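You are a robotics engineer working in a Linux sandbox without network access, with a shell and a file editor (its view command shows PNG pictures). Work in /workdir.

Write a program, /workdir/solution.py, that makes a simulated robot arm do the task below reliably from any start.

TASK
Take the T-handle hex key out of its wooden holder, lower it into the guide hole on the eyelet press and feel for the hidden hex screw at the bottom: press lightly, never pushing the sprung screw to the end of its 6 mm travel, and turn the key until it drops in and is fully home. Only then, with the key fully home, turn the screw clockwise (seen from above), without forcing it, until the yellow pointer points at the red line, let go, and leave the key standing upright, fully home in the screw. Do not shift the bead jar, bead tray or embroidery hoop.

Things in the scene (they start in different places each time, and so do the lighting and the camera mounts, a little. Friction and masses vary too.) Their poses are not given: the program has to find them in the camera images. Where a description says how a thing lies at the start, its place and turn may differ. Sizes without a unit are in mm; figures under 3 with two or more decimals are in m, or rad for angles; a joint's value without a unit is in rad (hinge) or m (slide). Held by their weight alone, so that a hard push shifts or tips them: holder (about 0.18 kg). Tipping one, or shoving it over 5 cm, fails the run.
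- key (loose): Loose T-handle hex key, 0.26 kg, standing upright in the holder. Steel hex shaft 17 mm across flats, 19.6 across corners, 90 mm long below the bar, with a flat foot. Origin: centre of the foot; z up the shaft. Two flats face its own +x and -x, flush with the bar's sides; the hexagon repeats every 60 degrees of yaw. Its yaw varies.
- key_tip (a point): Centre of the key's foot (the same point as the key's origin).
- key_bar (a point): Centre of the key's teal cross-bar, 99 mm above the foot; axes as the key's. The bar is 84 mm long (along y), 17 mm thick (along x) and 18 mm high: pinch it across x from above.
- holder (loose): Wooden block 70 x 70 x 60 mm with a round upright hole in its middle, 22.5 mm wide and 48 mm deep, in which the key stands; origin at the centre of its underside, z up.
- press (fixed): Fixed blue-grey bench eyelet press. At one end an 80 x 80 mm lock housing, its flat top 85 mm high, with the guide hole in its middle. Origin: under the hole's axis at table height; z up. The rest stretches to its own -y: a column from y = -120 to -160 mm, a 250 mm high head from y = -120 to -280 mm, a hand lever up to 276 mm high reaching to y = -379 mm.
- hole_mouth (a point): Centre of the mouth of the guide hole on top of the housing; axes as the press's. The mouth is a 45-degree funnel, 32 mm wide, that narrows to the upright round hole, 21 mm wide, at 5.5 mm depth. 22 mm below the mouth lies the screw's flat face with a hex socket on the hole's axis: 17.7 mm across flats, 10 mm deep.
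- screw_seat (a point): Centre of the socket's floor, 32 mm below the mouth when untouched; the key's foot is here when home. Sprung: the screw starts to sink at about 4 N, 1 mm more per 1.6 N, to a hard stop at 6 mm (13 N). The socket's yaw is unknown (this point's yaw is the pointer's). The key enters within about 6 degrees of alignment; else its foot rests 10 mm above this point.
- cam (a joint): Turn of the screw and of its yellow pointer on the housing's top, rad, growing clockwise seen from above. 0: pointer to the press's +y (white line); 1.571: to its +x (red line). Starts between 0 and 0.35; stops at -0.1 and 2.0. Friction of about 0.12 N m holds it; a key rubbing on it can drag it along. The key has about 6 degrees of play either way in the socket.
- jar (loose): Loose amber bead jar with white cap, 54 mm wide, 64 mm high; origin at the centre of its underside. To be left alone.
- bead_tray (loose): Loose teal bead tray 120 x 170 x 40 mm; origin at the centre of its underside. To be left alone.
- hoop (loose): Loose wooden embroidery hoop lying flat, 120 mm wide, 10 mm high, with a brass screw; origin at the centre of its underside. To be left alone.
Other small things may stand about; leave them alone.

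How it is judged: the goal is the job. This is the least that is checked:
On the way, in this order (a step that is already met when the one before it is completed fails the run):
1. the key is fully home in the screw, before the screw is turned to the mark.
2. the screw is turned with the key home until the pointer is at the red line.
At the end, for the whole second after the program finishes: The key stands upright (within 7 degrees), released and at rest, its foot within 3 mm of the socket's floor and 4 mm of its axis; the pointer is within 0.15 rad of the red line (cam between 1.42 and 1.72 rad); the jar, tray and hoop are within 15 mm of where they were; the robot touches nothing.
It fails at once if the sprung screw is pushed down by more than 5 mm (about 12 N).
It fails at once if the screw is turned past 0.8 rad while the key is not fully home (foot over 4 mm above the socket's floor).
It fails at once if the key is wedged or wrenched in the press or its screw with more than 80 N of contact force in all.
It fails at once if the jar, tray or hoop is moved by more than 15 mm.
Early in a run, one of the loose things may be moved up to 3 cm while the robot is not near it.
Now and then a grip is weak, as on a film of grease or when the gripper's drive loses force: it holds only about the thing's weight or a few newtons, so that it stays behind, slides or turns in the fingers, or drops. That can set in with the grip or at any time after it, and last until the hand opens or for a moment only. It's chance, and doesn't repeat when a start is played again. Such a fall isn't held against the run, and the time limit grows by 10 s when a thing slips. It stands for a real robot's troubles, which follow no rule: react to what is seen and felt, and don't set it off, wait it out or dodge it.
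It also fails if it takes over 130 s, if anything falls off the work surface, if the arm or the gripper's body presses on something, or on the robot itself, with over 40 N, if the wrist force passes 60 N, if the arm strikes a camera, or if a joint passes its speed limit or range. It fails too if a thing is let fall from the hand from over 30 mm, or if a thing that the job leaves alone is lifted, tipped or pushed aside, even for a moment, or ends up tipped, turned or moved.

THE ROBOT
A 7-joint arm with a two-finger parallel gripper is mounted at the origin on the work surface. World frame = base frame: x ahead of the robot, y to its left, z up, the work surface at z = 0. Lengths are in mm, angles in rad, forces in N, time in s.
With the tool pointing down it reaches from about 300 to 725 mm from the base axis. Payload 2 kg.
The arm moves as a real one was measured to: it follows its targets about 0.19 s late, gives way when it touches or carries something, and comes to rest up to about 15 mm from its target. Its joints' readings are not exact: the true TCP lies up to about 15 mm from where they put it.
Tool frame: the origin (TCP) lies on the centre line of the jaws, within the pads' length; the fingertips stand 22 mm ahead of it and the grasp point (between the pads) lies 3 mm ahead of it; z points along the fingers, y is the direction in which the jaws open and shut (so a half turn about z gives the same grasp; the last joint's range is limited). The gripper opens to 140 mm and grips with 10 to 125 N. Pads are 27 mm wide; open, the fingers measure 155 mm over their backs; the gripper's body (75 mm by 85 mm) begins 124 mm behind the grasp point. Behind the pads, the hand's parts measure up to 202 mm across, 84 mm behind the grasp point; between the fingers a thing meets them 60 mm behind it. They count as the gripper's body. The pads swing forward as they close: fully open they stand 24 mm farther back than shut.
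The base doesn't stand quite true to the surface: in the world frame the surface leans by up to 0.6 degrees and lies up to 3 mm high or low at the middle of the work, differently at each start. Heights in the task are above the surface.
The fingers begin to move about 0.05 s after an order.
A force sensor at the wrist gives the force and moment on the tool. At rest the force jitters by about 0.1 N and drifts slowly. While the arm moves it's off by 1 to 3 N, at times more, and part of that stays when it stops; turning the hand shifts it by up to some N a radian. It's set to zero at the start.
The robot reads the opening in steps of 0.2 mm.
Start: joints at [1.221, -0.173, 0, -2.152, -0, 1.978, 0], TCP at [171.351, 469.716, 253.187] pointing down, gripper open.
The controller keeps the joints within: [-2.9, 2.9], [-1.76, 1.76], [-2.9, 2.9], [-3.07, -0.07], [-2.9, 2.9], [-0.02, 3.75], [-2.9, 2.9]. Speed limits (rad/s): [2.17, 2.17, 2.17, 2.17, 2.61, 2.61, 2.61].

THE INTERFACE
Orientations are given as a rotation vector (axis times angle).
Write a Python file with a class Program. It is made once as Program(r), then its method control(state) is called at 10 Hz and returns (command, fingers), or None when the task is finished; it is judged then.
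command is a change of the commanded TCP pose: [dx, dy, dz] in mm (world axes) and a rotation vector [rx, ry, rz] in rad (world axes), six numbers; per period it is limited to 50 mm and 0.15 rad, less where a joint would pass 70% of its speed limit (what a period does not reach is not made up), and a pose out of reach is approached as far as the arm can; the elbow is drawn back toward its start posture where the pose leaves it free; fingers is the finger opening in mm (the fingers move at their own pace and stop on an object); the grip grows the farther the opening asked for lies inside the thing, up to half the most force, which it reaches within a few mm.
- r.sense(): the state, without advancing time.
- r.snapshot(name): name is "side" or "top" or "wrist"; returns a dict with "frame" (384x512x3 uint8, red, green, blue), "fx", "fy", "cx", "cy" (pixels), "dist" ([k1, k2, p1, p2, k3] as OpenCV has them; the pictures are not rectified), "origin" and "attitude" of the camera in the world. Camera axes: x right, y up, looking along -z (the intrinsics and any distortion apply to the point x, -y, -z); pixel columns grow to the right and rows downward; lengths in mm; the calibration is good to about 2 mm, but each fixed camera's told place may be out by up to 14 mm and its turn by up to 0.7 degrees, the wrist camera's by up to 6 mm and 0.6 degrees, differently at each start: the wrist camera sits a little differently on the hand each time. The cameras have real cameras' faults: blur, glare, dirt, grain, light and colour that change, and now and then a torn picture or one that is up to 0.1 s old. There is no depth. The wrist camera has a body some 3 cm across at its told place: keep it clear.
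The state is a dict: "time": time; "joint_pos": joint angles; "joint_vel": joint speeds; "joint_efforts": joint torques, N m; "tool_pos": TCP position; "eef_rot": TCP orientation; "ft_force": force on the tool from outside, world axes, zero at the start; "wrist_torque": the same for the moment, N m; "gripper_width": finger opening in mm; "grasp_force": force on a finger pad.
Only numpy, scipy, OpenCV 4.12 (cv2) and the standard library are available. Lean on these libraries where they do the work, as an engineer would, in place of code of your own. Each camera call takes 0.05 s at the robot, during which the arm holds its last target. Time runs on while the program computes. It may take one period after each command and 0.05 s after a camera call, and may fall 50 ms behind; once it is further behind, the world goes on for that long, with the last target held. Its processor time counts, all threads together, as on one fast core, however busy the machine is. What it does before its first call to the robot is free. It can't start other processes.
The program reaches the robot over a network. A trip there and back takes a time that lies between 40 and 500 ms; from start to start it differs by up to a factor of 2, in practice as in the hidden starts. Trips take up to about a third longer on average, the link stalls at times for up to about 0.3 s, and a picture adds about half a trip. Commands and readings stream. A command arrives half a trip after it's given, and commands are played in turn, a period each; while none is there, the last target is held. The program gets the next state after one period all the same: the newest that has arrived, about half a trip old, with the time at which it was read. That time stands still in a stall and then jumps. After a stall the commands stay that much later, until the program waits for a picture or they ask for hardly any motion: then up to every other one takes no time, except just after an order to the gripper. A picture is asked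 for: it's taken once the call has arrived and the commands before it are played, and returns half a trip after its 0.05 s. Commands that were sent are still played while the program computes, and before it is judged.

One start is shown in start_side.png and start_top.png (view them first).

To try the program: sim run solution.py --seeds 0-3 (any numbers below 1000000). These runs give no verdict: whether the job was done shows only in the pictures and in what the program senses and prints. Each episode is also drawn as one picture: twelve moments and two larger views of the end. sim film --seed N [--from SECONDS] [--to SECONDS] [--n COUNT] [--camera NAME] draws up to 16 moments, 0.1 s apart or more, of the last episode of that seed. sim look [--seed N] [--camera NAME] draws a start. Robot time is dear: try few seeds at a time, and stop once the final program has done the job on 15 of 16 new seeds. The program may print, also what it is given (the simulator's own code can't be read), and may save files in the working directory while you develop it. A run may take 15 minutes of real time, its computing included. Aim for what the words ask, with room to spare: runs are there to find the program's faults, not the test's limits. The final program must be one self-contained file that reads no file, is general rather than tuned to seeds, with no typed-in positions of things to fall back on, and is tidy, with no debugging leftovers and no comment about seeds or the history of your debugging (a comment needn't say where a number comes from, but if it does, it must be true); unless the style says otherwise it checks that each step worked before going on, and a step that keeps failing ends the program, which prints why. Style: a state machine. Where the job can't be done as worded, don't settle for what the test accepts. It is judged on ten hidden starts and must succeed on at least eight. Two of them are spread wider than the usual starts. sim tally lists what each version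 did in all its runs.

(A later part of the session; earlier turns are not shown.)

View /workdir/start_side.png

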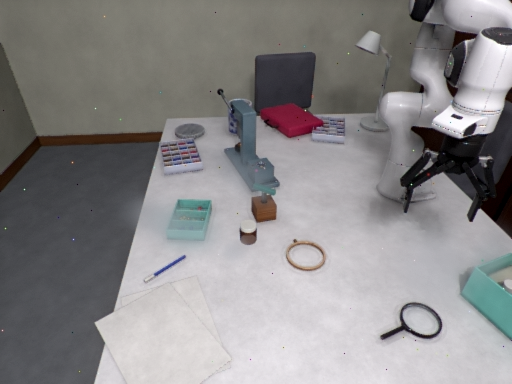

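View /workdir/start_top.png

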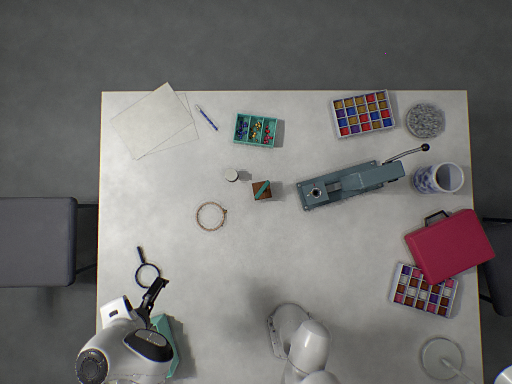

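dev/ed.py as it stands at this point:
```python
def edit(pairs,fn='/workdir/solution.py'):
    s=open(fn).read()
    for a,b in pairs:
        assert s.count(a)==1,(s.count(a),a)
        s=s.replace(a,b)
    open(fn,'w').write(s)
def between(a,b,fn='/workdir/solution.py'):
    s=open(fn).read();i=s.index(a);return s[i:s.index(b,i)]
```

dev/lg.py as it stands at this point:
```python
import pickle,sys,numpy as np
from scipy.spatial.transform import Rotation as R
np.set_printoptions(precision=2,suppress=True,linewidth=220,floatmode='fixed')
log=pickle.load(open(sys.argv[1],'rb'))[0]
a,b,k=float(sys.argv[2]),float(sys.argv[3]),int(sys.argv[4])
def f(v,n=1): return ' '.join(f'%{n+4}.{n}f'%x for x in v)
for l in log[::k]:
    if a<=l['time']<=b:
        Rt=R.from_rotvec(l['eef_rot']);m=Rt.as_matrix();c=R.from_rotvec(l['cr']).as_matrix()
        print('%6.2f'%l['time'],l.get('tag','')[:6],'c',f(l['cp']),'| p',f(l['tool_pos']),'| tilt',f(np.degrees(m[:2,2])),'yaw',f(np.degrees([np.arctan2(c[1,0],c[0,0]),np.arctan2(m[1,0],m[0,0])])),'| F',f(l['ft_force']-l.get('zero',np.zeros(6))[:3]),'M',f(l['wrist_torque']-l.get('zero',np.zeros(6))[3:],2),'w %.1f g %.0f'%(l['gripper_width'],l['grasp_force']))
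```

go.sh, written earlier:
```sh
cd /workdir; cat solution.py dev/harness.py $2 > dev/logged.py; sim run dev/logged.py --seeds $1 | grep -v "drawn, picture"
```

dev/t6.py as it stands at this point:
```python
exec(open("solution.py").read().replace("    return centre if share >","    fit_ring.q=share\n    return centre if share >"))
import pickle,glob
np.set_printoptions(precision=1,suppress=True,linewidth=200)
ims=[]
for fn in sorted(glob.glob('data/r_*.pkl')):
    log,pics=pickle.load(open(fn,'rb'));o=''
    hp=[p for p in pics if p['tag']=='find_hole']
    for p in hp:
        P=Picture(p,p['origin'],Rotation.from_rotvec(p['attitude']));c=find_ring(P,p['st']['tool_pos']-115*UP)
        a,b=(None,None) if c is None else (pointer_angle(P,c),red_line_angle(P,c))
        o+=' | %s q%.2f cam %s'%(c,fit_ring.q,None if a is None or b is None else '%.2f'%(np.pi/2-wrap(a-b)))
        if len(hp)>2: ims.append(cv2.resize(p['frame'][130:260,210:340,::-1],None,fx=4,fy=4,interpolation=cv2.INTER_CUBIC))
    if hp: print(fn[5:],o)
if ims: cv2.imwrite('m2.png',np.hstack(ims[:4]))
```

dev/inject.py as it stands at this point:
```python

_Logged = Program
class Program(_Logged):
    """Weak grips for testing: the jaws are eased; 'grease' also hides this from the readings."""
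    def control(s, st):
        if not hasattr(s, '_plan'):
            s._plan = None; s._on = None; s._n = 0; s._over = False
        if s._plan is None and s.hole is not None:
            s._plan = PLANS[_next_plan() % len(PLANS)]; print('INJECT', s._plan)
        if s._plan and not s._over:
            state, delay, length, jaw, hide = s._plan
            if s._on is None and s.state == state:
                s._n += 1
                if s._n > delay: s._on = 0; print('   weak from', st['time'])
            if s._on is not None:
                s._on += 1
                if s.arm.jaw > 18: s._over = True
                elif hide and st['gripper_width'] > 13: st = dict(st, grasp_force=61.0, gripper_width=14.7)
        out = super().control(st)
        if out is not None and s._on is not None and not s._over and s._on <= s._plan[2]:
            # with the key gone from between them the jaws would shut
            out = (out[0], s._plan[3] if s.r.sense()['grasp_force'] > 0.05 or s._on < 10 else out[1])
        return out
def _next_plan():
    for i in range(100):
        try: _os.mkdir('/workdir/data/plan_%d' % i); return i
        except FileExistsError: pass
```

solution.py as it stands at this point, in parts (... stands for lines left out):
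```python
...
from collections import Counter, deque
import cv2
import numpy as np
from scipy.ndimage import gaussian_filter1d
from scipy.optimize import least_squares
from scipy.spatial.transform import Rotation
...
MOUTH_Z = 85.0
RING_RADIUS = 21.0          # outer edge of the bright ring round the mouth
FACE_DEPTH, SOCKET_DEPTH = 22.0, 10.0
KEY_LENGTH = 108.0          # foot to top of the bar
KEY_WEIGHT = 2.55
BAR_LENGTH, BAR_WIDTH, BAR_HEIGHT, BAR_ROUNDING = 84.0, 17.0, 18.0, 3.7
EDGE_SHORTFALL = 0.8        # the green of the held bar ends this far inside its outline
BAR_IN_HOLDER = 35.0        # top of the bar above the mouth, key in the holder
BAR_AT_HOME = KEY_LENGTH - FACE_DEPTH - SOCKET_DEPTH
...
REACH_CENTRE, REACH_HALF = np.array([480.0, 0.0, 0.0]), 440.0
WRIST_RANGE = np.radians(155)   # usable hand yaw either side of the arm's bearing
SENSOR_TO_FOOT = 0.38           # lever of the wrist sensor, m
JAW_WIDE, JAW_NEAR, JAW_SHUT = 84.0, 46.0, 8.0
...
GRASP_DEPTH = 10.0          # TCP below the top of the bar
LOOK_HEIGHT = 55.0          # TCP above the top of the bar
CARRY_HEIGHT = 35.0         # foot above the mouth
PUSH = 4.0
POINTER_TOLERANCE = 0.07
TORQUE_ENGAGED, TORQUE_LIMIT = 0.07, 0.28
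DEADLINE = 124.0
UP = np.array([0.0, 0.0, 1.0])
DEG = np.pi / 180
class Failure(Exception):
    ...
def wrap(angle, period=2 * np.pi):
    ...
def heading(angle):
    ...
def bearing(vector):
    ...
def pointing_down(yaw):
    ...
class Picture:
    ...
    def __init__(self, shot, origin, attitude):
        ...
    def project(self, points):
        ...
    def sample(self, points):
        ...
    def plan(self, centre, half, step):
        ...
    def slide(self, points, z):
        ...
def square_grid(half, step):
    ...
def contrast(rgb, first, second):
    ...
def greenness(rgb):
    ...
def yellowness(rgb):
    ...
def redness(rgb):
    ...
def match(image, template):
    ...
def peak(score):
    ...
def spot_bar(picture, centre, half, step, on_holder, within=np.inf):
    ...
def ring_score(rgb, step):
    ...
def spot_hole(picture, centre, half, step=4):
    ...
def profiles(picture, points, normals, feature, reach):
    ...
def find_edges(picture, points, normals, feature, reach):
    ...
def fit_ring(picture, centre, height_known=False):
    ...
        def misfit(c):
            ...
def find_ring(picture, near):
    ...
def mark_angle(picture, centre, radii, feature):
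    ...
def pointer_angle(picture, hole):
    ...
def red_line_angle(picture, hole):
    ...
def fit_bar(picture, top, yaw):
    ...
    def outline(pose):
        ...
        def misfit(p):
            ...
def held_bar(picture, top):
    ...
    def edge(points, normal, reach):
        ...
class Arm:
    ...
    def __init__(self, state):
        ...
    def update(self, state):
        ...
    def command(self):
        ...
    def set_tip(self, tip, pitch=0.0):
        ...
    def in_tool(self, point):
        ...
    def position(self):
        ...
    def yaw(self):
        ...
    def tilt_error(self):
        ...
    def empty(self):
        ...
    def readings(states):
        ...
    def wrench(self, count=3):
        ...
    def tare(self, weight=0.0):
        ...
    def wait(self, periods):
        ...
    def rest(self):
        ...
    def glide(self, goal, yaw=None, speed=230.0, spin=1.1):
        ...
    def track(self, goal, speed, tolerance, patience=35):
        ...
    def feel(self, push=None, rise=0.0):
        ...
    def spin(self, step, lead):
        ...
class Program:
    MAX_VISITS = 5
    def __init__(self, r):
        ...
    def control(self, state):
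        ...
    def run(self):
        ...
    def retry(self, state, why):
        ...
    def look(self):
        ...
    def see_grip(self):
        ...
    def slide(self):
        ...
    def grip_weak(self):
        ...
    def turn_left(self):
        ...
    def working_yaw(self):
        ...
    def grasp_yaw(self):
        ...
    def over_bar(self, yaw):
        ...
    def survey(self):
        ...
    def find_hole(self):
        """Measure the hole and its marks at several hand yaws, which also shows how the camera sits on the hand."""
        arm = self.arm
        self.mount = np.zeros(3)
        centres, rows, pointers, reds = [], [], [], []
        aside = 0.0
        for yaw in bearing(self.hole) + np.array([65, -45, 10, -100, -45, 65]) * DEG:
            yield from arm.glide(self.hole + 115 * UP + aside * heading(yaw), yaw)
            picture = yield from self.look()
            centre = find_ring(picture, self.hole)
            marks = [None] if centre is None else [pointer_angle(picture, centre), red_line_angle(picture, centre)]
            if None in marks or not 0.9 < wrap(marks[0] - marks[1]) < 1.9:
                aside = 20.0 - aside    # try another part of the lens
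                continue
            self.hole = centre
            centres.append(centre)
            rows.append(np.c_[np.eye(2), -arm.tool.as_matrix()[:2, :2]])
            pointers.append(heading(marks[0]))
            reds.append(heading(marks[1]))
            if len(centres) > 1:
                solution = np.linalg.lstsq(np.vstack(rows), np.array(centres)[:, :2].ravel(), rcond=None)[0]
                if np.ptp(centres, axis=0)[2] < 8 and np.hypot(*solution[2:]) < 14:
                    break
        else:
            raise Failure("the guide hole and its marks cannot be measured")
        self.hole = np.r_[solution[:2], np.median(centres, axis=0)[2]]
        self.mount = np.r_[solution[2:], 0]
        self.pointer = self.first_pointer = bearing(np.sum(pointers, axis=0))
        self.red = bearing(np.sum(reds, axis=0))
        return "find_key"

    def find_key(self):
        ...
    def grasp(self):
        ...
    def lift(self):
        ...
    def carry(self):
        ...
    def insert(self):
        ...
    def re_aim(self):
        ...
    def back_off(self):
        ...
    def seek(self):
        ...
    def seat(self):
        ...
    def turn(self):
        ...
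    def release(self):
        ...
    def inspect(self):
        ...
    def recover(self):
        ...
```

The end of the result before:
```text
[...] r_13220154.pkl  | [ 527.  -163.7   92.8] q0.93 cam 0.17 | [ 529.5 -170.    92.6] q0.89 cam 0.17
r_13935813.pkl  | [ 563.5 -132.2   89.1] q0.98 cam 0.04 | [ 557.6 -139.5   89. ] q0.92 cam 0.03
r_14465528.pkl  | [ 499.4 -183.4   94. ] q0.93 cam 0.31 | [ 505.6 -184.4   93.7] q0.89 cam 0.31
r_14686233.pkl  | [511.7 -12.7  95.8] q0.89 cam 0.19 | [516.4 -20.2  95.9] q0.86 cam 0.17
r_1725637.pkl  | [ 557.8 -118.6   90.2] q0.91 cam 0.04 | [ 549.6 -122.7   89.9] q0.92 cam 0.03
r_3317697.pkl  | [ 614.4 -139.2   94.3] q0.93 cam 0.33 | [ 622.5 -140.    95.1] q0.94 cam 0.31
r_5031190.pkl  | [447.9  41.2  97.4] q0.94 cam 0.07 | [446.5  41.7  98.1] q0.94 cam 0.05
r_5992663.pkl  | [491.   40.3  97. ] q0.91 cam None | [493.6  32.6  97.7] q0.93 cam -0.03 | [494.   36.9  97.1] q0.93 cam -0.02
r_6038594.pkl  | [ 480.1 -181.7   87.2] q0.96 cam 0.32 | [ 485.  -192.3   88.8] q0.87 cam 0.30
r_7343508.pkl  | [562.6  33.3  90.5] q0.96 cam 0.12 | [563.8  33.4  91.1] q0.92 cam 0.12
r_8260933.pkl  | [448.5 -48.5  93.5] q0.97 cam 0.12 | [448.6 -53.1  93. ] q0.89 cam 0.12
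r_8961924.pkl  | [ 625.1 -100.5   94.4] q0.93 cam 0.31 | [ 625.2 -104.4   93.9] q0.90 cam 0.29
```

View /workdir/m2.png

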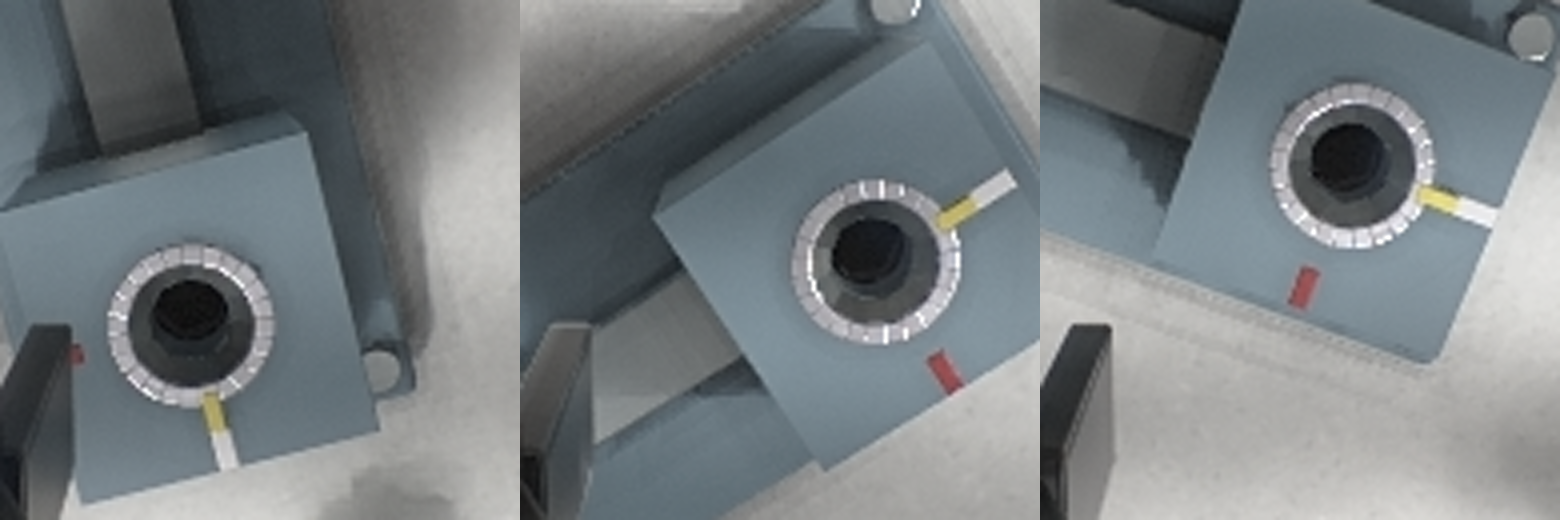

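```bash
cd /workdir; cat > dev/t7.py <<'E'
exec(open("solution.py").read())
import pickle,glob
D=[]
for fn in sorted(glob.glob('data/r_*.pkl')):
    hp=[p for p in pickle.load(open(fn,'rb'))[1] if p['tag'] in('find_hole','hole')]
    r=[]
    for p in hp:
        P=Picture(p,p['origin'],Rotation.from_rotvec(p['attitude']));c=find_ring(P,p['st']['tool_pos']-115*UP)
        if c is not None and red_line_angle(P,c): r.append([wrap(mark_angle(P,c+h*UP,(22.5,28),yellowness)-red_line_angle(P,c)) for h in(0,1.5,3,4.5)])
    D.append(np.ptp(r,axis=0))
print(np.mean(D,0))
E
python3 dev/t7.py; python3 - <<'E'
import sys;sys.path.insert(0,'dev')
from ed import *
edit([
(between('        aside = 0.0\n','            if len(centres) > 1'),'''        ahead = 12.0    # keeps the fingers from hiding the marks
        for yaw in bearing(self.hole) + np.array([65, -45, 10, -100, -45, 65]) * DEG:
            yield from arm.glide(self.hole + 115 * UP + ahead * heading(yaw), yaw)
            picture = yield from self.look()
            centre = find_ring(picture, self.hole)
            if centre is None:
                ahead = 35.0 - ahead    # try another part of the lens
                continue
            self.hole = centre
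            centres.append(centre)
            rows.append(np.c_[np.eye(2), -arm.tool.as_matrix()[:2, :2]])
            pointer, red = pointer_angle(picture, centre), red_line_angle(picture, centre)
            if pointer is not None and red is not None and 0.9 < wrap(pointer - red) < 1.9:
                pointers.append(heading(pointer))
                reds.append(heading(red))
'''),
('            if len(centres) > 1:','            if len(centres) > 1 and pointers:'),
('np.ptp(centres, axis=0)[2] < 8','np.ptp(centres[-2:], axis=0)[2] < 8'),
])
s=open('dev/inject.py').read()
s=s.replace("s._plan[3] if s.r.sense()['grasp_force'] > 0.05 or s._on < 10 else out[1]","s._plan[3]")
open('dev/inject.py','w').write(s)
E
cat > dev/inj1.py <<'E'
PLANS=[('lift',0,19,17.3,True),('lift',0,8,17.3,True),('seek',5,22,17.3,True),('insert',30,999,17.3,True)]
E
cat dev/inject.py >> dev/inj1.py; rm -rf data/plan_*; time bash dev/go.sh 19-22 dev/inj1.py
```

```text
[0.00458722 0.01196342 0.02318292 0.03535363]
seed 19: ran (78.6 s, 0.05 s of it while the program computed)
  peaks (forces smoothed over 0.04 s; joint_speed as a share of its limit): {'wrist_N': 4.4, 'joint_speed': 0.36}
  printed:
    log /workdir/data/r_1772527.pkl
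       [0.0 find_hole] pos [171.82 470.06 254.07] yaw 70 face None
    INJECT ('lift', 0, 8, 17.3, True)
       [10.4 find_key] pos [ 569.44 -133.38  202.45] yaw -54 face None hole [ 555.9  -123.5    90.67] mount [-1.54 -2.25  0.  ] left 1.32
       [13.6 grasp] pos [556.45 125.05 182.16] yaw -49 face None bar [539.46  94.32 124.73] 
          grip [-42.47  -0.9    4.72] [ 0.13 -0.   -9.58]
       [21.7 lift] pos [539.11  94.82  16.73] yaw -49 face 67.7 tip [-0.65  0.   98.42] -0.09603967517698632
       weak from 22.2167
          grip [-44.27   0.15   4.72] [-0.47 -0.   -9.58]
    26 s, lift: the key slipped; going to 'release'.
       [26.1 release] pos [534.08  93.64  37.74] yaw -49 face 67.7
       [27.7 find_key] pos [535.6   93.32 136.24] yaw -49 face 67.7 hole [ 555.9  -123.5    90.67] mount [-1.54 -2.25  0.  ] left 1.32
       [29.2 grasp] pos [555.68 105.35 179.76] yaw -48 face 67.7 bar [533.85  94.6  124.01] 
          grip [-42.64  -0.95   5.67] [-0.34 -0.   -8.63]
       [35.2 lift] pos [533.36  94.58  16.01] yaw -49 face 67.7 tip [-0.89  0.   99.37] -0.13505755607457381
          grip [-42.74  -0.9    5.67] [-0.64 -0.   -8.63]
       [39.1 carry] pos [533.52  94.57  60.59] yaw -49 face 67.7
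          grip [-42.54  -0.95   5.67] [-0.64 -0.   -8.63]
       [47.4 insert] pos [ 555.74 -124.54   95.62] yaw -58 face 67.7
       [57.5 seek] pos [ 556.06 -123.77   66.24] yaw -58 face 66.2
       [59.7 seat] pos [ 555.2  -122.93   63.37] yaw -43 face 66.2
          grip [-42.74  -0.8    5.67] [-0.64 -0.   -8.63]
       [63.5 turn] pos [ 555.48 -121.66   56.86] yaw -41 face 66.2
       [71.6 release] pos [ 557.07 -121.92   56.83] yaw -125 face 66.2
       [75.1 inspect] pos [ 562.83 -123.31  163.7 ] yaw -123 face 66.2
    Pointer +0.012 rad short of the red line; key leaning 0.9 degrees, seen -3.3 mm from home.
    Done: the key is home and the pointer is at the red line.
seed 20: ran (46.08 s)
  peaks (forces smoothed over 0.04 s; joint_speed as a share of its limit): {'wrist_N': 3.98, 'joint_speed': 0.47}
  printed:
    log /workdir/data/r_10102750.pkl
       [0.0 find_hole] pos [171.82 470.05 254.06] yaw 70 face None
    INJECT ('lift', 0, 19, 17.3, True)
       [10.4 find_key] pos [593.73 -33.25 209.77] yaw -47 face None hole [583.72 -27.27  95.91] mount [-2.35  0.72  0.  ] left 1.56
       [13.5 grasp] pos [447.81 126.54 185.16] yaw -109 face None bar [436.39 138.13 129.47] 
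          grip [-43.79  -0.6    6.8 ] [ 0.51  0.   -7.5 ]
       [18.7 lift] pos [437.44 140.21  21.48] yaw -107 face 72.9 tip [ -1.43   0.   100.5 ] 0.18633189742873604
       weak from 19.3333
          grip None [-1.79  0.   -7.5 ]
       [22.9 carry] pos [437.29 140.41  60.36] yaw -107 face 72.9
    27 s, carry: the key has dropped; going to 'recover'.
       [27.0 recover] pos [587.16 -31.18 229.52] yaw -25 face 72.9
       [27.5 inspect] pos [587.22 -30.8  229.43] yaw -25 face 72.9
    Stopped in state 'inspect': the key and the pointer cannot be seen in the press.
seed 21: ran (105.92 s)
  peaks (forces smoothed over 0.04 s; joint_speed as a share of its limit): {'wrist_N': 49.01, 'joint_speed': 0.36}
  printed:
    log /workdir/data/r_8973132.pkl
       [0.0 find_hole] pos [171.79 470.07 254.06] yaw 70 face None
    INJECT ('insert', 30, 999, 17.3, True)
       [10.3 find_key] pos [ 579.44 -140.78  206.78] yaw -55 face None hole [ 569.52 -132.33   95.47] mount [0.69 2.21 0.  ] left 1.24
       [14.7 grasp] pos [677.16 222.82 185.54] yaw -39 face None bar [658.72 190.91 130.12] 
          grip [-43.2    0.2    4.64] [ 0.5  -0.   -9.66]
       [22.5 lift] pos [657.08 191.59  22.12] yaw -40 face 72.5 tip [-1.29  0.   98.34] -0.0451609426091193
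          grip [-43.2    0.2    4.64] [-1.2  -0.   -9.66]
       [26.2 carry] pos [657.75 190.28  62.74] yaw -40 face 72.5
          grip [-43.2    0.15   4.64] [-1.2  -0.   -9.66]
       [34.4 insert] pos [ 568.71 -132.63  100.97] yaw -62 face 72.5
       weak from 37.4417
    43 s, insert: the key stands on the rim; going to 're_aim'.
       [43.0 re_aim] pos [ 569.14 -129.     88.61] yaw -61 face 72.5
       [43.8 carry] pos [ 567.83 -122.08   89.9 ] yaw -61 face 72.5
          grip [-50.    -1.1    4.64] [-1.2  -0.   -9.66]
       [51.3 insert] pos [ 572.22 -131.71  112.55] yaw -62 face 72.5
    58 s, insert: the key stands on the rim; going to 're_aim'.
       [58.0 re_aim] pos [ 572.25 -131.82  112.17] yaw -62 face 72.5
       [58.9 carry] pos [ 579.51 -144.24  112.49] yaw -62 face 72.5
          grip [-49.9   -1.8    4.64] [-1.2  -0.   -9.66]
       [66.8 insert] pos [ 574.6  -130.57  128.13] yaw -61 face 72.5
    73 s, insert: the key stands on the rim; going to 're_aim'.
       [73.0 re_aim] pos [ 574.47 -129.88  127.82] yaw -61 face 72.5
       [73.9 carry] pos [ 563.56 -111.33  128.  ] yaw -61 face 72.5
          grip None [-1.2  -0.   -9.66]
       [82.4 insert] pos [ 576.62 -135.61  123.59] yaw -62 face 72.5
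    88 s, insert: the key stands on the rim; going to 're_aim'.
       [88.3 re_aim] pos [ 576.71 -135.92  123.28] yaw -62 face 72.5
       [89.2 carry] pos [ 589.71 -160.64  124.09] yaw -62 face 72.5
          grip None [-1.2  -0.   -9.66]
       [97.4 insert] pos [ 582.42 -140.42  122.52] yaw -61 face 72.5
    103 s, insert: the key stands on the rim; going to 're_aim'.
       [103.4 re_aim] pos [ 582.32 -141.07  122.13] yaw -61 face 72.5
    Stopped in state 'carry': this step keeps failing.
seed 22: ran (87.4 s)
  peaks (forces smoothed over 0.04 s; joint_speed as a share of its limit): {'wrist_N': 4.36, 'joint_speed': 0.41}
  printed:
    log /workdir/data/r_15941986.pkl
       [0.0 find_hole] pos [171.79 470.07 254.05] yaw 70 face None
    INJECT ('seek', 5, 22, 17.3, True)
       [11.6 find_key] pos [642.42 -57.09 203.28] yaw -49 face None hole [633.99 -51.99  88.32] mount [-2.48  2.16  0.  ] left 1.23
       [14.7 grasp] pos [488.1   86.06 177.49] yaw -99 face None bar [478.21  89.83 122.76] 
          grip [-42.96  -0.1    5.85] [ 0.54  0.   -8.45]
       [20.4 lift] pos [478.69  91.28  14.76] yaw -99 face 65.3 tip [-0.88  0.   99.55] 0.042013691691540435
          grip [-42.96  -0.1    5.85] [-0.96  0.   -8.45]
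       [24.5 carry] pos [478.92  90.77  54.85] yaw -99 face 65.3
          grip [-43.36  -0.25   5.85] [-0.96  0.   -8.45]
       [32.0 insert] pos [634.09 -52.58  94.56] yaw -39 face 65.3
       [41.6 seek] pos [633.72 -51.32  66.63] yaw -39 face 66.6
       weak from 42.275
    53 s, seek: the key did not drop; going to 'back_off'.
       [53.4 back_off] pos [634.61 -52.31  65.07] yaw 36 face 66.6 tip [-0.88  0.   99.55] 0.042013691691540435
          grip [-42.16  -0.35   5.85] [-0.96  0.   -8.45]
       [57.9 insert] pos [633.01 -53.03  80.8 ] yaw 55 face 66.6
       [65.0 seek] pos [633.42 -52.94  65.36] yaw 67 face 65.4
       [70.0 seat] pos [633.87 -53.42  63.42] yaw 98 face 65.4
          grip [-42.26  -0.35   5.85] [-0.96  0.   -8.45]
       [74.3 turn] pos [634.31 -52.96  55.88] yaw 101 face 65.4
       [80.5 release] pos [633.71 -52.1   55.92] yaw 29 face 65.4
       [83.8 inspect] pos [638.64 -48.64 161.9 ] yaw 31 face 65.4
    Pointer +0.021 rad short of the red line; key leaning 0.7 degrees, seen -2.4 mm from home.
    Done: the key is home and the pointer is at the red line.
4 run

real	8m5.780s
user	0m0.085s
sys	0m0.023s
```

```bash
cd /workdir; python3 dev/lg.py data/r_10102750.pkl 18.5 27 3; echo; python3 dev/lg.py data/r_8973132.pkl 36 52 4; echo; python3 dev/lg.py data/r_15941986.pkl 41 54 4; ls -t pics | head -4; python3 - <<'E'
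import pickle,cv2,numpy as np
a=pickle.load(open('data/r_10102750.pkl','rb'))[1];b=pickle.load(open('data/r_8973132.pkl','rb'))[1]
im=[p['frame'][...,::-1] for p in a[4:8]+b[6:8]]
cv2.imwrite('m1.png',np.vstack([np.hstack(im[:3]),np.hstack(im[3:])]))
E
```

View /workdir/m1.png

```text
 18.61 grasp c 438.7 138.1 118.4 | p 436.7 138.4 121.8 | tilt   0.0   0.2 yaw -107.7 -107.2 | F  -0.4   0.2   3.9 M   0.04   0.17   0.00 w 16.1 g 21
 19.44 lift c 436.9 138.5 128.0 | p 436.9 138.5 122.0 | tilt   0.1   0.2 yaw -107.7 -107.2 | F   0.1  -0.1   4.0 M  -0.04   0.06  -0.01 w 14.7 g 61
 19.75 lift c 437.0 138.6 137.0 | p 436.8 138.3 121.8 | tilt   0.1   0.2 yaw -107.7 -107.3 | F   0.2   0.2   2.3 M   0.03   0.00   0.00 w 14.7 g 61
 20.06 lift c 435.9 139.1 146.0 | p 438.9 137.6 123.3 | tilt   0.2   0.3 yaw -107.7 -107.4 | F  -0.2   0.1   1.5 M   0.02   0.06   0.00 w 14.7 g 61
 20.32 lift c 435.1 139.1 155.0 | p 439.5 138.0 127.1 | tilt   0.2   0.3 yaw -107.7 -107.4 | F  -0.5   0.5   1.9 M   0.00   0.16   0.00 w 14.7 g 61
 20.62 lift c 434.3 138.7 160.0 | p 439.8 138.9 137.4 | tilt   0.3   0.3 yaw -107.7 -107.3 | F  -0.2  -0.0   2.1 M   0.01   0.08   0.00 w 14.7 g 61
 20.94 lift c 433.7 138.5 160.0 | p 439.6 139.1 147.8 | tilt   0.4   0.3 yaw -107.7 -107.3 | F  -0.2  -0.2   2.6 M  -0.00   0.05   0.00 w 14.7 g 61
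 21.25 lift c 432.2 138.3 164.0 | p 439.3 138.9 154.4 | tilt   0.4   0.4 yaw -107.7 -107.3 | F   0.1   0.1   2.2 M  -0.02   0.02   0.00 w 14.7 g 61
 22.52 lift c 432.4 138.3 176.0 | p 438.2 138.7 154.3 | tilt   0.2   0.3 yaw -107.7 -107.3 | F  -0.1   0.0   2.2 M  -0.01   0.02   0.01 w 14.7 g 61
 22.82 lift c 432.8 138.4 183.5 | p 436.9 138.6 157.5 | tilt  -0.1   0.2 yaw -107.7 -107.3 | F   0.4   0.0   2.3 M  -0.01  -0.00   0.01 w 8.0 g 0
 23.09 carry c 432.5 138.2 198.4 | p 437.2 138.8 168.3 | tilt  -0.1   0.2 yaw -107.7 -107.2 | F   0.6  -0.2   1.9 M  -0.00  -0.00   0.01 w 8.0 g 0
 23.41 carry c 432.2 137.9 223.1 | p 437.8 139.0 178.2 | tilt   0.2   0.3 yaw -107.7 -107.2 | F   0.1   0.2   2.5 M  -0.01   0.02   0.00 w 8.0 g 0
 23.58 carry c 433.0 136.9 230.4 | p 437.2 138.8 182.0 | tilt   0.1   0.3 yaw -107.2 -107.2 | F  -0.1  -0.1   2.0 M  -0.02   0.01  -0.00 w 8.0 g 0
 24.01 carry c 445.4 123.3 230.4 | p 437.6 138.4 214.6 | tilt   0.4   0.4 yaw -100.5 -107.3 | F   0.4  -0.5   2.6 M  -0.01   0.02  -0.00 w 8.0 g 0
 24.29 carry c 468.8  97.9 230.4 | p 437.3 138.2 224.6 | tilt   0.6   0.5 yaw -87.9 -107.3 | F   0.4   0.1   2.3 M  -0.01   0.03  -0.00 w 8.0 g 0
 24.57 carry c 498.4  65.8 230.4 | p 440.4 133.6 226.7 | tilt   0.8   0.8 yaw -72.0 -104.9 | F  -0.1   0.5   2.3 M   0.03   0.07  -0.01 w 8.0 g 0
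 24.91 carry c 529.5  32.2 230.4 | p 458.1 110.1 230.1 | tilt   1.1   1.1 yaw -55.2 -93.9 | F   1.0   1.2   2.3 M  -0.02   0.06   0.00 w 8.0 g 0
 25.23 carry c 557.5   2.0 230.4 | p 487.8  79.2 230.2 | tilt   1.2   1.2 yaw -40.1 -77.8 | F   0.7   1.2   2.4 M  -0.00   0.03   0.00 w 8.0 g 0
 25.53 carry c 577.6 -19.7 230.4 | p 519.0  44.2 230.4 | tilt   1.3   0.9 yaw -29.2 -61.2 | F   2.6   3.0   2.9 M   0.00   0.00   0.00 w 8.0 g 0
 25.81 carry c 585.3 -28.0 230.4 | p 546.0  12.1 230.7 | tilt   1.2   0.0 yaw -25.0 -46.6 | F   2.4   2.8   2.4 M   0.02  -0.03   0.01 w 8.0 g 0
 26.11 carry c 585.3 -28.0 230.4 | p 569.9 -16.2 230.4 | tilt   1.1  -0.8 yaw -25.0 -33.8 | F   2.7   3.1   2.2 M   0.04  -0.03   0.01 w 8.0 g 0
 26.43 carry c 585.3 -28.0 230.4 | p 584.6 -32.3 229.6 | tilt   0.9  -1.1 yaw -25.0 -26.6 | F   3.0   4.0   2.4 M   0.04  -0.04   0.01 w 8.0 g 0
 26.68 carry c 585.3 -28.0 230.4 | p 586.9 -32.3 229.3 | tilt   0.9  -1.1 yaw -25.0 -25.6 | F   3.1   4.5   2.8 M   0.08  -0.03   0.02 w 8.0 g 0

 36.37 insert c 571.1 -129.8 195.6 | p 568.8 -133.0 194.1 | tilt   0.0   0.0 yaw -61.2 -61.5 | F   0.0  -0.0   0.2 M   0.00   0.02   0.01 w 14.7 g 61
 36.78 insert c 571.1 -129.8 194.1 | p 568.5 -132.8 192.7 | tilt   0.1   0.0 yaw -61.2 -61.5 | F   0.1  -0.2   0.1 M  -0.01   0.01  -0.01 w 14.7 g 61
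 37.17 insert c 571.1 -129.7 192.6 | p 568.2 -132.7 191.5 | tilt   0.1   0.0 yaw -61.2 -61.5 | F   0.3  -0.2   0.3 M   0.00   0.01  -0.00 w 14.7 g 61
 37.58 insert c 571.1 -129.7 191.0 | p 568.0 -132.5 190.3 | tilt   0.1   0.0 yaw -61.2 -61.5 | F   0.1  -0.2  -0.0 M  -0.01  -0.01  -0.01 w 14.7 g 61
 37.96 insert c 571.1 -129.7 189.7 | p 568.9 -132.5 189.7 | tilt   0.3   0.0 yaw -61.2 -61.5 | F   0.3   0.1   2.9 M   0.04  -0.07  -0.01 w 14.7 g 61
 38.38 insert c 571.2 -129.7 189.2 | p 569.8 -132.5 190.0 | tilt   0.4  -0.0 yaw -61.2 -61.5 | F   0.5   0.0   2.6 M   0.04   0.01  -0.00 w 14.7 g 61
 38.74 insert c 571.3 -129.6 188.6 | p 569.8 -132.4 190.0 | tilt   0.4  -0.0 yaw -61.2 -61.5 | F   0.5  -0.1   2.4 M   0.03   0.00  -0.00 w 14.7 g 61
 39.17 insert c 571.5 -129.5 188.1 | p 569.8 -132.2 190.0 | tilt   0.4   0.0 yaw -61.2 -61.5 | F   0.5   0.0   2.6 M   0.02   0.00  -0.01 w 14.7 g 61
 39.58 insert c 571.6 -129.5 187.5 | p 569.9 -132.0 190.0 | tilt   0.4   0.0 yaw -61.2 -61.4 | F   0.4  -0.3   2.6 M   0.02   0.00  -0.01 w 14.7 g 61
 39.98 insert c 571.7 -129.4 187.0 | p 569.9 -131.8 190.0 | tilt   0.4   0.0 yaw -61.2 -61.4 | F   0.4  -0.4   2.7 M   0.01   0.00  -0.02 w 14.7 g 61
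 40.32 insert c 571.9 -129.4 186.4 | p 569.9 -131.7 190.0 | tilt   0.4   0.0 yaw -61.2 -61.4 | F   0.5  -0.3   2.7 M   0.02   0.01  -0.01 w 14.7 g 61
 40.78 insert c 572.0 -129.3 185.9 | p 570.0 -131.5 189.9 | tilt   0.4   0.0 yaw -61.2 -61.4 | F   0.4  -0.2   2.7 M   0.02   0.01  -0.02 w 14.7 g 61
 41.18 insert c 572.1 -129.3 185.4 | p 569.9 -131.2 189.4 | tilt   0.4   0.0 yaw -61.2 -61.4 | F   0.3  -0.1   2.8 M   0.02   0.01  -0.01 w 14.7 g 61
 41.58 insert c 572.2 -129.2 184.9 | p 569.8 -131.0 188.7 | tilt   0.3   0.1 yaw -61.2 -61.3 | F   0.5  -0.2   2.8 M   0.02  -0.01  -0.02 w 14.7 g 61
 41.95 insert c 572.4 -129.2 184.4 | p 569.7 -130.8 188.2 | tilt   0.3   0.1 yaw -61.2 -61.3 | F   0.4  -0.2   2.7 M   0.01   0.00   0.00 w 14.7 g 61
 42.35 insert c 572.4 -129.1 184.0 | p 569.6 -130.6 187.7 | tilt   0.2   0.1 yaw -61.2 -61.3 | F   0.2  -0.1   2.9 M   0.01  -0.00   0.00 w 14.7 g 61
 42.78 insert c 572.5 -129.0 183.5 | p 569.5 -130.4 187.2 | tilt   0.2   0.1 yaw -61.2 -61.3 | F   0.1  -0.1   3.0 M   0.00  -0.01  -0.02 w 14.7 g 61
 43.18 re_aim c 572.8 -128.7 189.9 | p 569.5 -130.2 186.7 | tilt   0.1   0.1 yaw -61.2 -61.3 | F   0.2  -0.3   2.8 M   0.00   0.00  -0.01 w 14.7 g 61
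 43.57 re_aim c 573.5 -128.1 205.3 | p 569.5 -130.0 186.6 | tilt   0.1   0.1 yaw -61.2 -61.3 | F   0.1  -0.1   2.7 M  -0.04   0.00  -0.01 w 14.7 g 61
 43.98 carry c 573.7 -128.0 215.3 | p 573.0 -129.1 191.1 | tilt   0.5   0.1 yaw -61.2 -61.1 | F  -0.4  -0.3  -0.2 M  -0.10   0.27   0.01 w 14.7 g 61
 44.38 carry c 573.6 -131.0 227.8 | p 574.1 -128.8 199.4 | tilt   0.2   0.1 yaw -61.2 -61.0 | F  -0.6  -0.6  -0.4 M  -0.16   0.31   0.01 w 14.7 g 61
 44.77 carry c 573.5 -139.5 227.8 | p 577.8 -129.1 215.5 | tilt   0.4   0.1 yaw -61.2 -61.0 | F  -0.4  -0.3   2.5 M   0.02   0.02  -0.01 w 14.7 g 61
 45.16 carry c 573.5 -139.5 227.8 | p 579.4 -136.5 224.7 | tilt   1.0  -0.0 yaw -61.2 -61.7 | F  -0.3  -0.8   2.9 M  -0.02   0.05  -0.00 w 14.7 g 61
 46.04 carry c 572.4 -144.2 222.7 | p 578.9 -138.0 224.6 | tilt   0.9  -0.0 yaw -61.2 -61.8 | F   0.3  -0.2   2.5 M   0.03   0.04  -0.01 w 14.7 g 61
 46.44 carry c 572.6 -146.5 212.7 | p 577.3 -138.8 224.2 | tilt   0.7   0.0 yaw -61.2 -61.8 | F   0.2  -0.3   2.8 M   0.02   0.05  -0.01 w 14.7 g 61
 46.85 carry c 573.8 -147.0 202.8 | p 575.2 -142.0 217.7 | tilt   0.1   0.2 yaw -61.2 -61.9 | F   0.1  -0.4   2.6 M   0.01   0.02  -0.00 w 14.7 g 61
 47.22 carry c 575.4 -148.4 194.5 | p 573.4 -141.9 209.3 | tilt  -0.7   0.4 yaw -61.2 -61.9 | F   0.5  -0.2   2.9 M   0.01  -0.02  -0.02 w 14.7 g 61
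 47.58 carry c 576.3 -149.6 194.5 | p 574.1 -142.3 201.9 | tilt  -0.9   0.4 yaw -61.2 -61.9 | F   0.2  -0.4   2.9 M   0.01  -0.04   0.01 w 14.7 g 61
 48.03 carry c 575.8 -150.1 194.6 | p 576.3 -143.6 200.7 | tilt  -0.5   0.3 yaw -61.2 -61.9 | F  -0.7   0.1   5.2 M   0.17   0.28   0.02 w 14.7 g 61
 48.45 carry c 575.9 -150.7 187.6 | p 576.4 -144.1 200.7 | tilt  -0.4   0.3 yaw -61.2 -61.9 | F  -0.8   0.2   5.5 M   0.22   0.30   0.02 w 14.7 g 61
 48.83 carry c 575.3 -151.1 184.9 | p 577.9 -144.6 200.1 | tilt  -0.1   0.2 yaw -61.2 -61.9 | F  -1.3   0.3   9.2 M   0.37   0.59   0.03 w 14.7 g 61
 49.24 carry c 574.7 -151.4 182.2 | p 578.3 -145.0 199.9 | tilt   0.0   0.2 yaw -61.2 -61.9 | F  -1.8   0.7  11.2 M   0.50   0.71   0.04 w 14.7 g 61
 49.58 carry c 574.2 -151.8 179.5 | p 578.5 -145.2 199.7 | tilt   0.1   0.1 yaw -61.2 -61.9 | F  -1.7   0.8  12.3 M   0.55   0.74   0.04 w 14.7 g 61
 50.05 carry c 573.6 -152.1 176.8 | p 578.6 -145.4 199.6 | tilt   0.3   0.1 yaw -61.2 -61.9 | F  -1.7   0.8  13.8 M   0.60   0.75   0.06 w 14.7 g 61
 50.45 carry c 573.0 -152.3 174.2 | p 578.8 -145.6 199.4 | tilt   0.4   0.0 yaw -61.2 -61.9 | F  -2.0   1.1  15.0 M   0.67   0.75   0.04 w 14.7 g 61
 50.80 carry c 572.7 -152.4 172.9 | p 579.0 -145.7 199.3 | tilt   0.4   0.0 yaw -61.2 -61.9 | F  -2.1   1.2  16.4 M   0.72   0.76   0.05 w 14.7 g 61
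 51.19 carry c 572.7 -152.4 172.9 | p 579.0 -145.8 199.2 | tilt   0.4   0.0 yaw -61.2 -61.9 | F  -2.0   1.2  17.1 M   0.76   0.77   0.05 w 14.7 g 61
 51.65 insert c 572.8 -152.3 171.4 | p 579.0 -145.9 199.2 | tilt   0.5  -0.0 yaw -61.2 -61.9 | F  -0.0  -0.1   0.2 M   0.01  -0.00   0.01 w 14.7 g 61

 41.27 insert c 636.7 -50.6 161.9 | p 634.3 -52.2 166.2 | tilt   0.0   0.2 yaw -38.6 -39.0 | F  -0.5  -0.1   3.4 M  -0.05   0.32   0.02 w 14.9 g 61
 41.64 seek c 636.1 -50.6 161.7 | p 634.3 -52.2 166.2 | tilt   0.0   0.2 yaw -37.6 -39.0 | F  -0.6  -0.1   4.0 M  -0.03   0.37   0.01 w 14.9 g 62
 42.04 seek c 635.5 -50.5 161.7 | p 634.3 -52.2 166.1 | tilt   0.0   0.2 yaw -33.6 -39.0 | F  -0.8  -0.2   4.1 M  -0.04   0.37   0.01 w 14.9 g 62
 42.42 seek c 634.8 -50.6 161.8 | p 634.6 -52.2 165.9 | tilt   0.1   0.2 yaw -31.5 -37.5 | F  -0.5  -0.6   4.3 M  -0.15   0.30   0.02 w 14.7 g 61
 42.87 seek c 634.5 -50.7 161.8 | p 635.1 -51.6 165.1 | tilt   0.3   0.3 yaw -27.7 -33.7 | F  -0.1  -0.1   3.2 M  -0.06   0.06  -0.00 w 14.7 g 61
 43.23 seek c 634.4 -50.7 161.6 | p 635.1 -51.4 164.8 | tilt   0.3   0.3 yaw -25.4 -31.4 | F  -0.1  -0.3   3.4 M  -0.14   0.11  -0.00 w 14.7 g 61
 43.63 seek c 634.4 -50.9 161.3 | p 635.1 -51.4 164.7 | tilt   0.3   0.4 yaw -22.2 -28.2 | F  -0.3  -0.5   3.4 M  -0.22   0.09   0.00 w 14.7 g 61
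 44.08 seek c 634.3 -51.2 161.1 | p 635.1 -51.4 164.8 | tilt   0.3   0.4 yaw -19.1 -25.1 | F  -0.4  -0.8   3.0 M  -0.29   0.10   0.01 w 14.7 g 61
 44.45 seek c 634.3 -51.6 160.8 | p 635.0 -51.4 164.7 | tilt   0.3   0.5 yaw -16.3 -22.3 | F  -0.5  -0.8   3.0 M  -0.32   0.07   0.01 w 14.7 g 61
 44.85 seek c 634.2 -52.0 160.5 | p 635.0 -51.3 164.7 | tilt   0.3   0.4 yaw -13.3 -19.3 | F  -0.9  -0.8   3.5 M  -0.28   0.08   0.01 w 14.7 g 61
 45.27 seek c 633.8 -52.3 160.7 | p 635.0 -51.4 164.6 | tilt   0.2   0.3 yaw -10.4 -16.1 | F  -0.9  -0.7   4.2 M  -0.24   0.17   0.02 w 14.7 g 61
 45.52 seek c 633.7 -52.5 160.8 | p 635.0 -51.5 164.6 | tilt   0.2   0.3 yaw  -8.3 -14.3 | F  -0.8  -0.7   4.1 M  -0.22   0.09  -0.00 w 14.7 g 61
 46.08 seek c 633.7 -52.7 160.9 | p 635.0 -51.4 164.6 | tilt   0.2   0.3 yaw  -5.3 -10.5 | F  -0.7  -0.6   4.3 M  -0.16   0.01   0.01 w 14.7 g 61
 46.45 seek c 633.8 -52.8 161.1 | p 635.0 -51.4 164.6 | tilt   0.2   0.2 yaw  -3.2  -9.2 | F  -0.7  -0.5   4.4 M  -0.13   0.01  -0.00 w 14.7 g 61
 46.86 seek c 633.9 -52.9 161.3 | p 635.0 -51.2 164.6 | tilt   0.2   0.2 yaw   0.1  -5.9 | F  -1.0  -0.7   4.4 M  -0.13   0.08   0.00 w 14.7 g 61
 47.27 seek c 633.8 -53.0 161.5 | p 635.0 -51.3 164.6 | tilt   0.2   0.2 yaw   2.1  -3.9 | F  -0.6  -0.8   4.4 M  -0.09   0.02   0.00 w 14.7 g 61
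 47.66 seek c 633.9 -53.1 161.7 | p 635.0 -51.3 164.6 | tilt   0.2   0.1 yaw   5.2  -0.7 | F  -0.6  -0.8   4.5 M  -0.11   0.07  -0.00 w 14.7 g 61
 48.05 seek c 633.8 -53.2 161.9 | p 635.0 -51.3 164.6 | tilt   0.2   0.1 yaw   7.4   1.4 | F  -0.6  -0.8   4.3 M  -0.08   0.11  -0.01 w 14.7 g 61
 48.43 seek c 633.7 -53.3 162.0 | p 635.0 -51.4 164.6 | tilt   0.2   0.1 yaw  10.2   4.2 | F  -1.0  -0.6   4.7 M  -0.07   0.15   0.01 w 14.7 g 61
 48.88 seek c 633.4 -53.4 162.3 | p 635.0 -51.3 164.6 | tilt   0.2   0.1 yaw  12.8   6.8 | F  -0.8  -0.8   4.7 M  -0.05   0.19   0.00 w 14.7 g 61
 49.24 seek c 633.2 -53.5 162.5 | p 635.0 -51.3 164.6 | tilt   0.2   0.0 yaw  15.4   9.4 | F  -1.2  -0.7   4.4 M  -0.06   0.20   0.02 w 14.7 g 61
 49.66 seek c 632.9 -53.5 162.7 | p 635.0 -51.3 164.6 | tilt   0.2   0.0 yaw  18.0  12.0 | F  -1.1  -0.6   4.5 M  -0.04   0.19   0.00 w 14.7 g 61
 50.08 seek c 632.6 -53.5 162.9 | p 635.0 -51.3 164.6 | tilt   0.2   0.0 yaw  20.6  14.6 | F  -0.8  -0.9   4.5 M  -0.03   0.16  -0.00 w 14.7 g 61
 50.48 seek c 632.4 -53.5 163.0 | p 635.0 -51.3 164.6 | tilt   0.2   0.0 yaw  23.4  17.4 | F  -1.1  -0.8   4.5 M  -0.05   0.12   0.00 w 14.7 g 61
 50.87 seek c 632.3 -53.6 163.2 | p 635.0 -51.3 164.6 | tilt   0.2   0.0 yaw  25.9  19.9 | F  -0.9  -1.0   4.4 M  -0.05   0.04  -0.01 w 14.7 g 61
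 51.26 seek c 632.4 -53.6 163.4 | p 635.0 -51.3 164.6 | tilt   0.2  -0.0 yaw  28.5  22.5 | F  -0.6  -1.5   4.4 M  -0.06   0.01  -0.00 w 14.7 g 61
 51.65 seek c 632.4 -53.7 163.6 | p 635.0 -51.4 164.6 | tilt   0.2  -0.0 yaw  30.9  25.1 | F  -1.2  -1.1   4.7 M  -0.07   0.05  -0.00 w 14.7 g 61
 52.08 seek c 632.3 -53.8 163.8 | p 635.0 -51.5 164.6 | tilt   0.2  -0.0 yaw  33.9  27.9 | F  -1.0  -1.5   4.4 M  -0.09   0.12  -0.00 w 14.7 g 61
 52.48 seek c 632.1 -54.0 164.0 | p 635.0 -51.6 164.6 | tilt   0.2  -0.0 yaw  36.4  30.4 | F  -1.1  -1.2   4.6 M  -0.07   0.25  -0.00 w 14.7 g 61
 52.86 seek c 631.6 -54.1 164.2 | p 635.0 -51.6 164.6 | tilt   0.2  -0.1 yaw  39.1  33.1 | F  -1.6  -1.3   4.6 M  -0.09   0.37   0.01 w 14.7 g 61
 53.27 seek c 630.8 -54.2 164.5 | p 634.9 -51.6 164.6 | tilt   0.2  -0.1 yaw  41.8  35.8 | F  -1.9  -1.2   4.5 M  -0.09   0.49   0.00 w 14.7 g 61
 53.59 back_o c 630.0 -54.4 169.3 | p 634.9 -51.7 164.6 | tilt   0.2  -0.1 yaw  41.8  37.9 | F  -2.1  -1.5   4.5 M  -0.11   0.54   0.00 w 14.7 g 61
film_26_22.png
film_26_21.png
film_26_20.png
film_26_19.png
```

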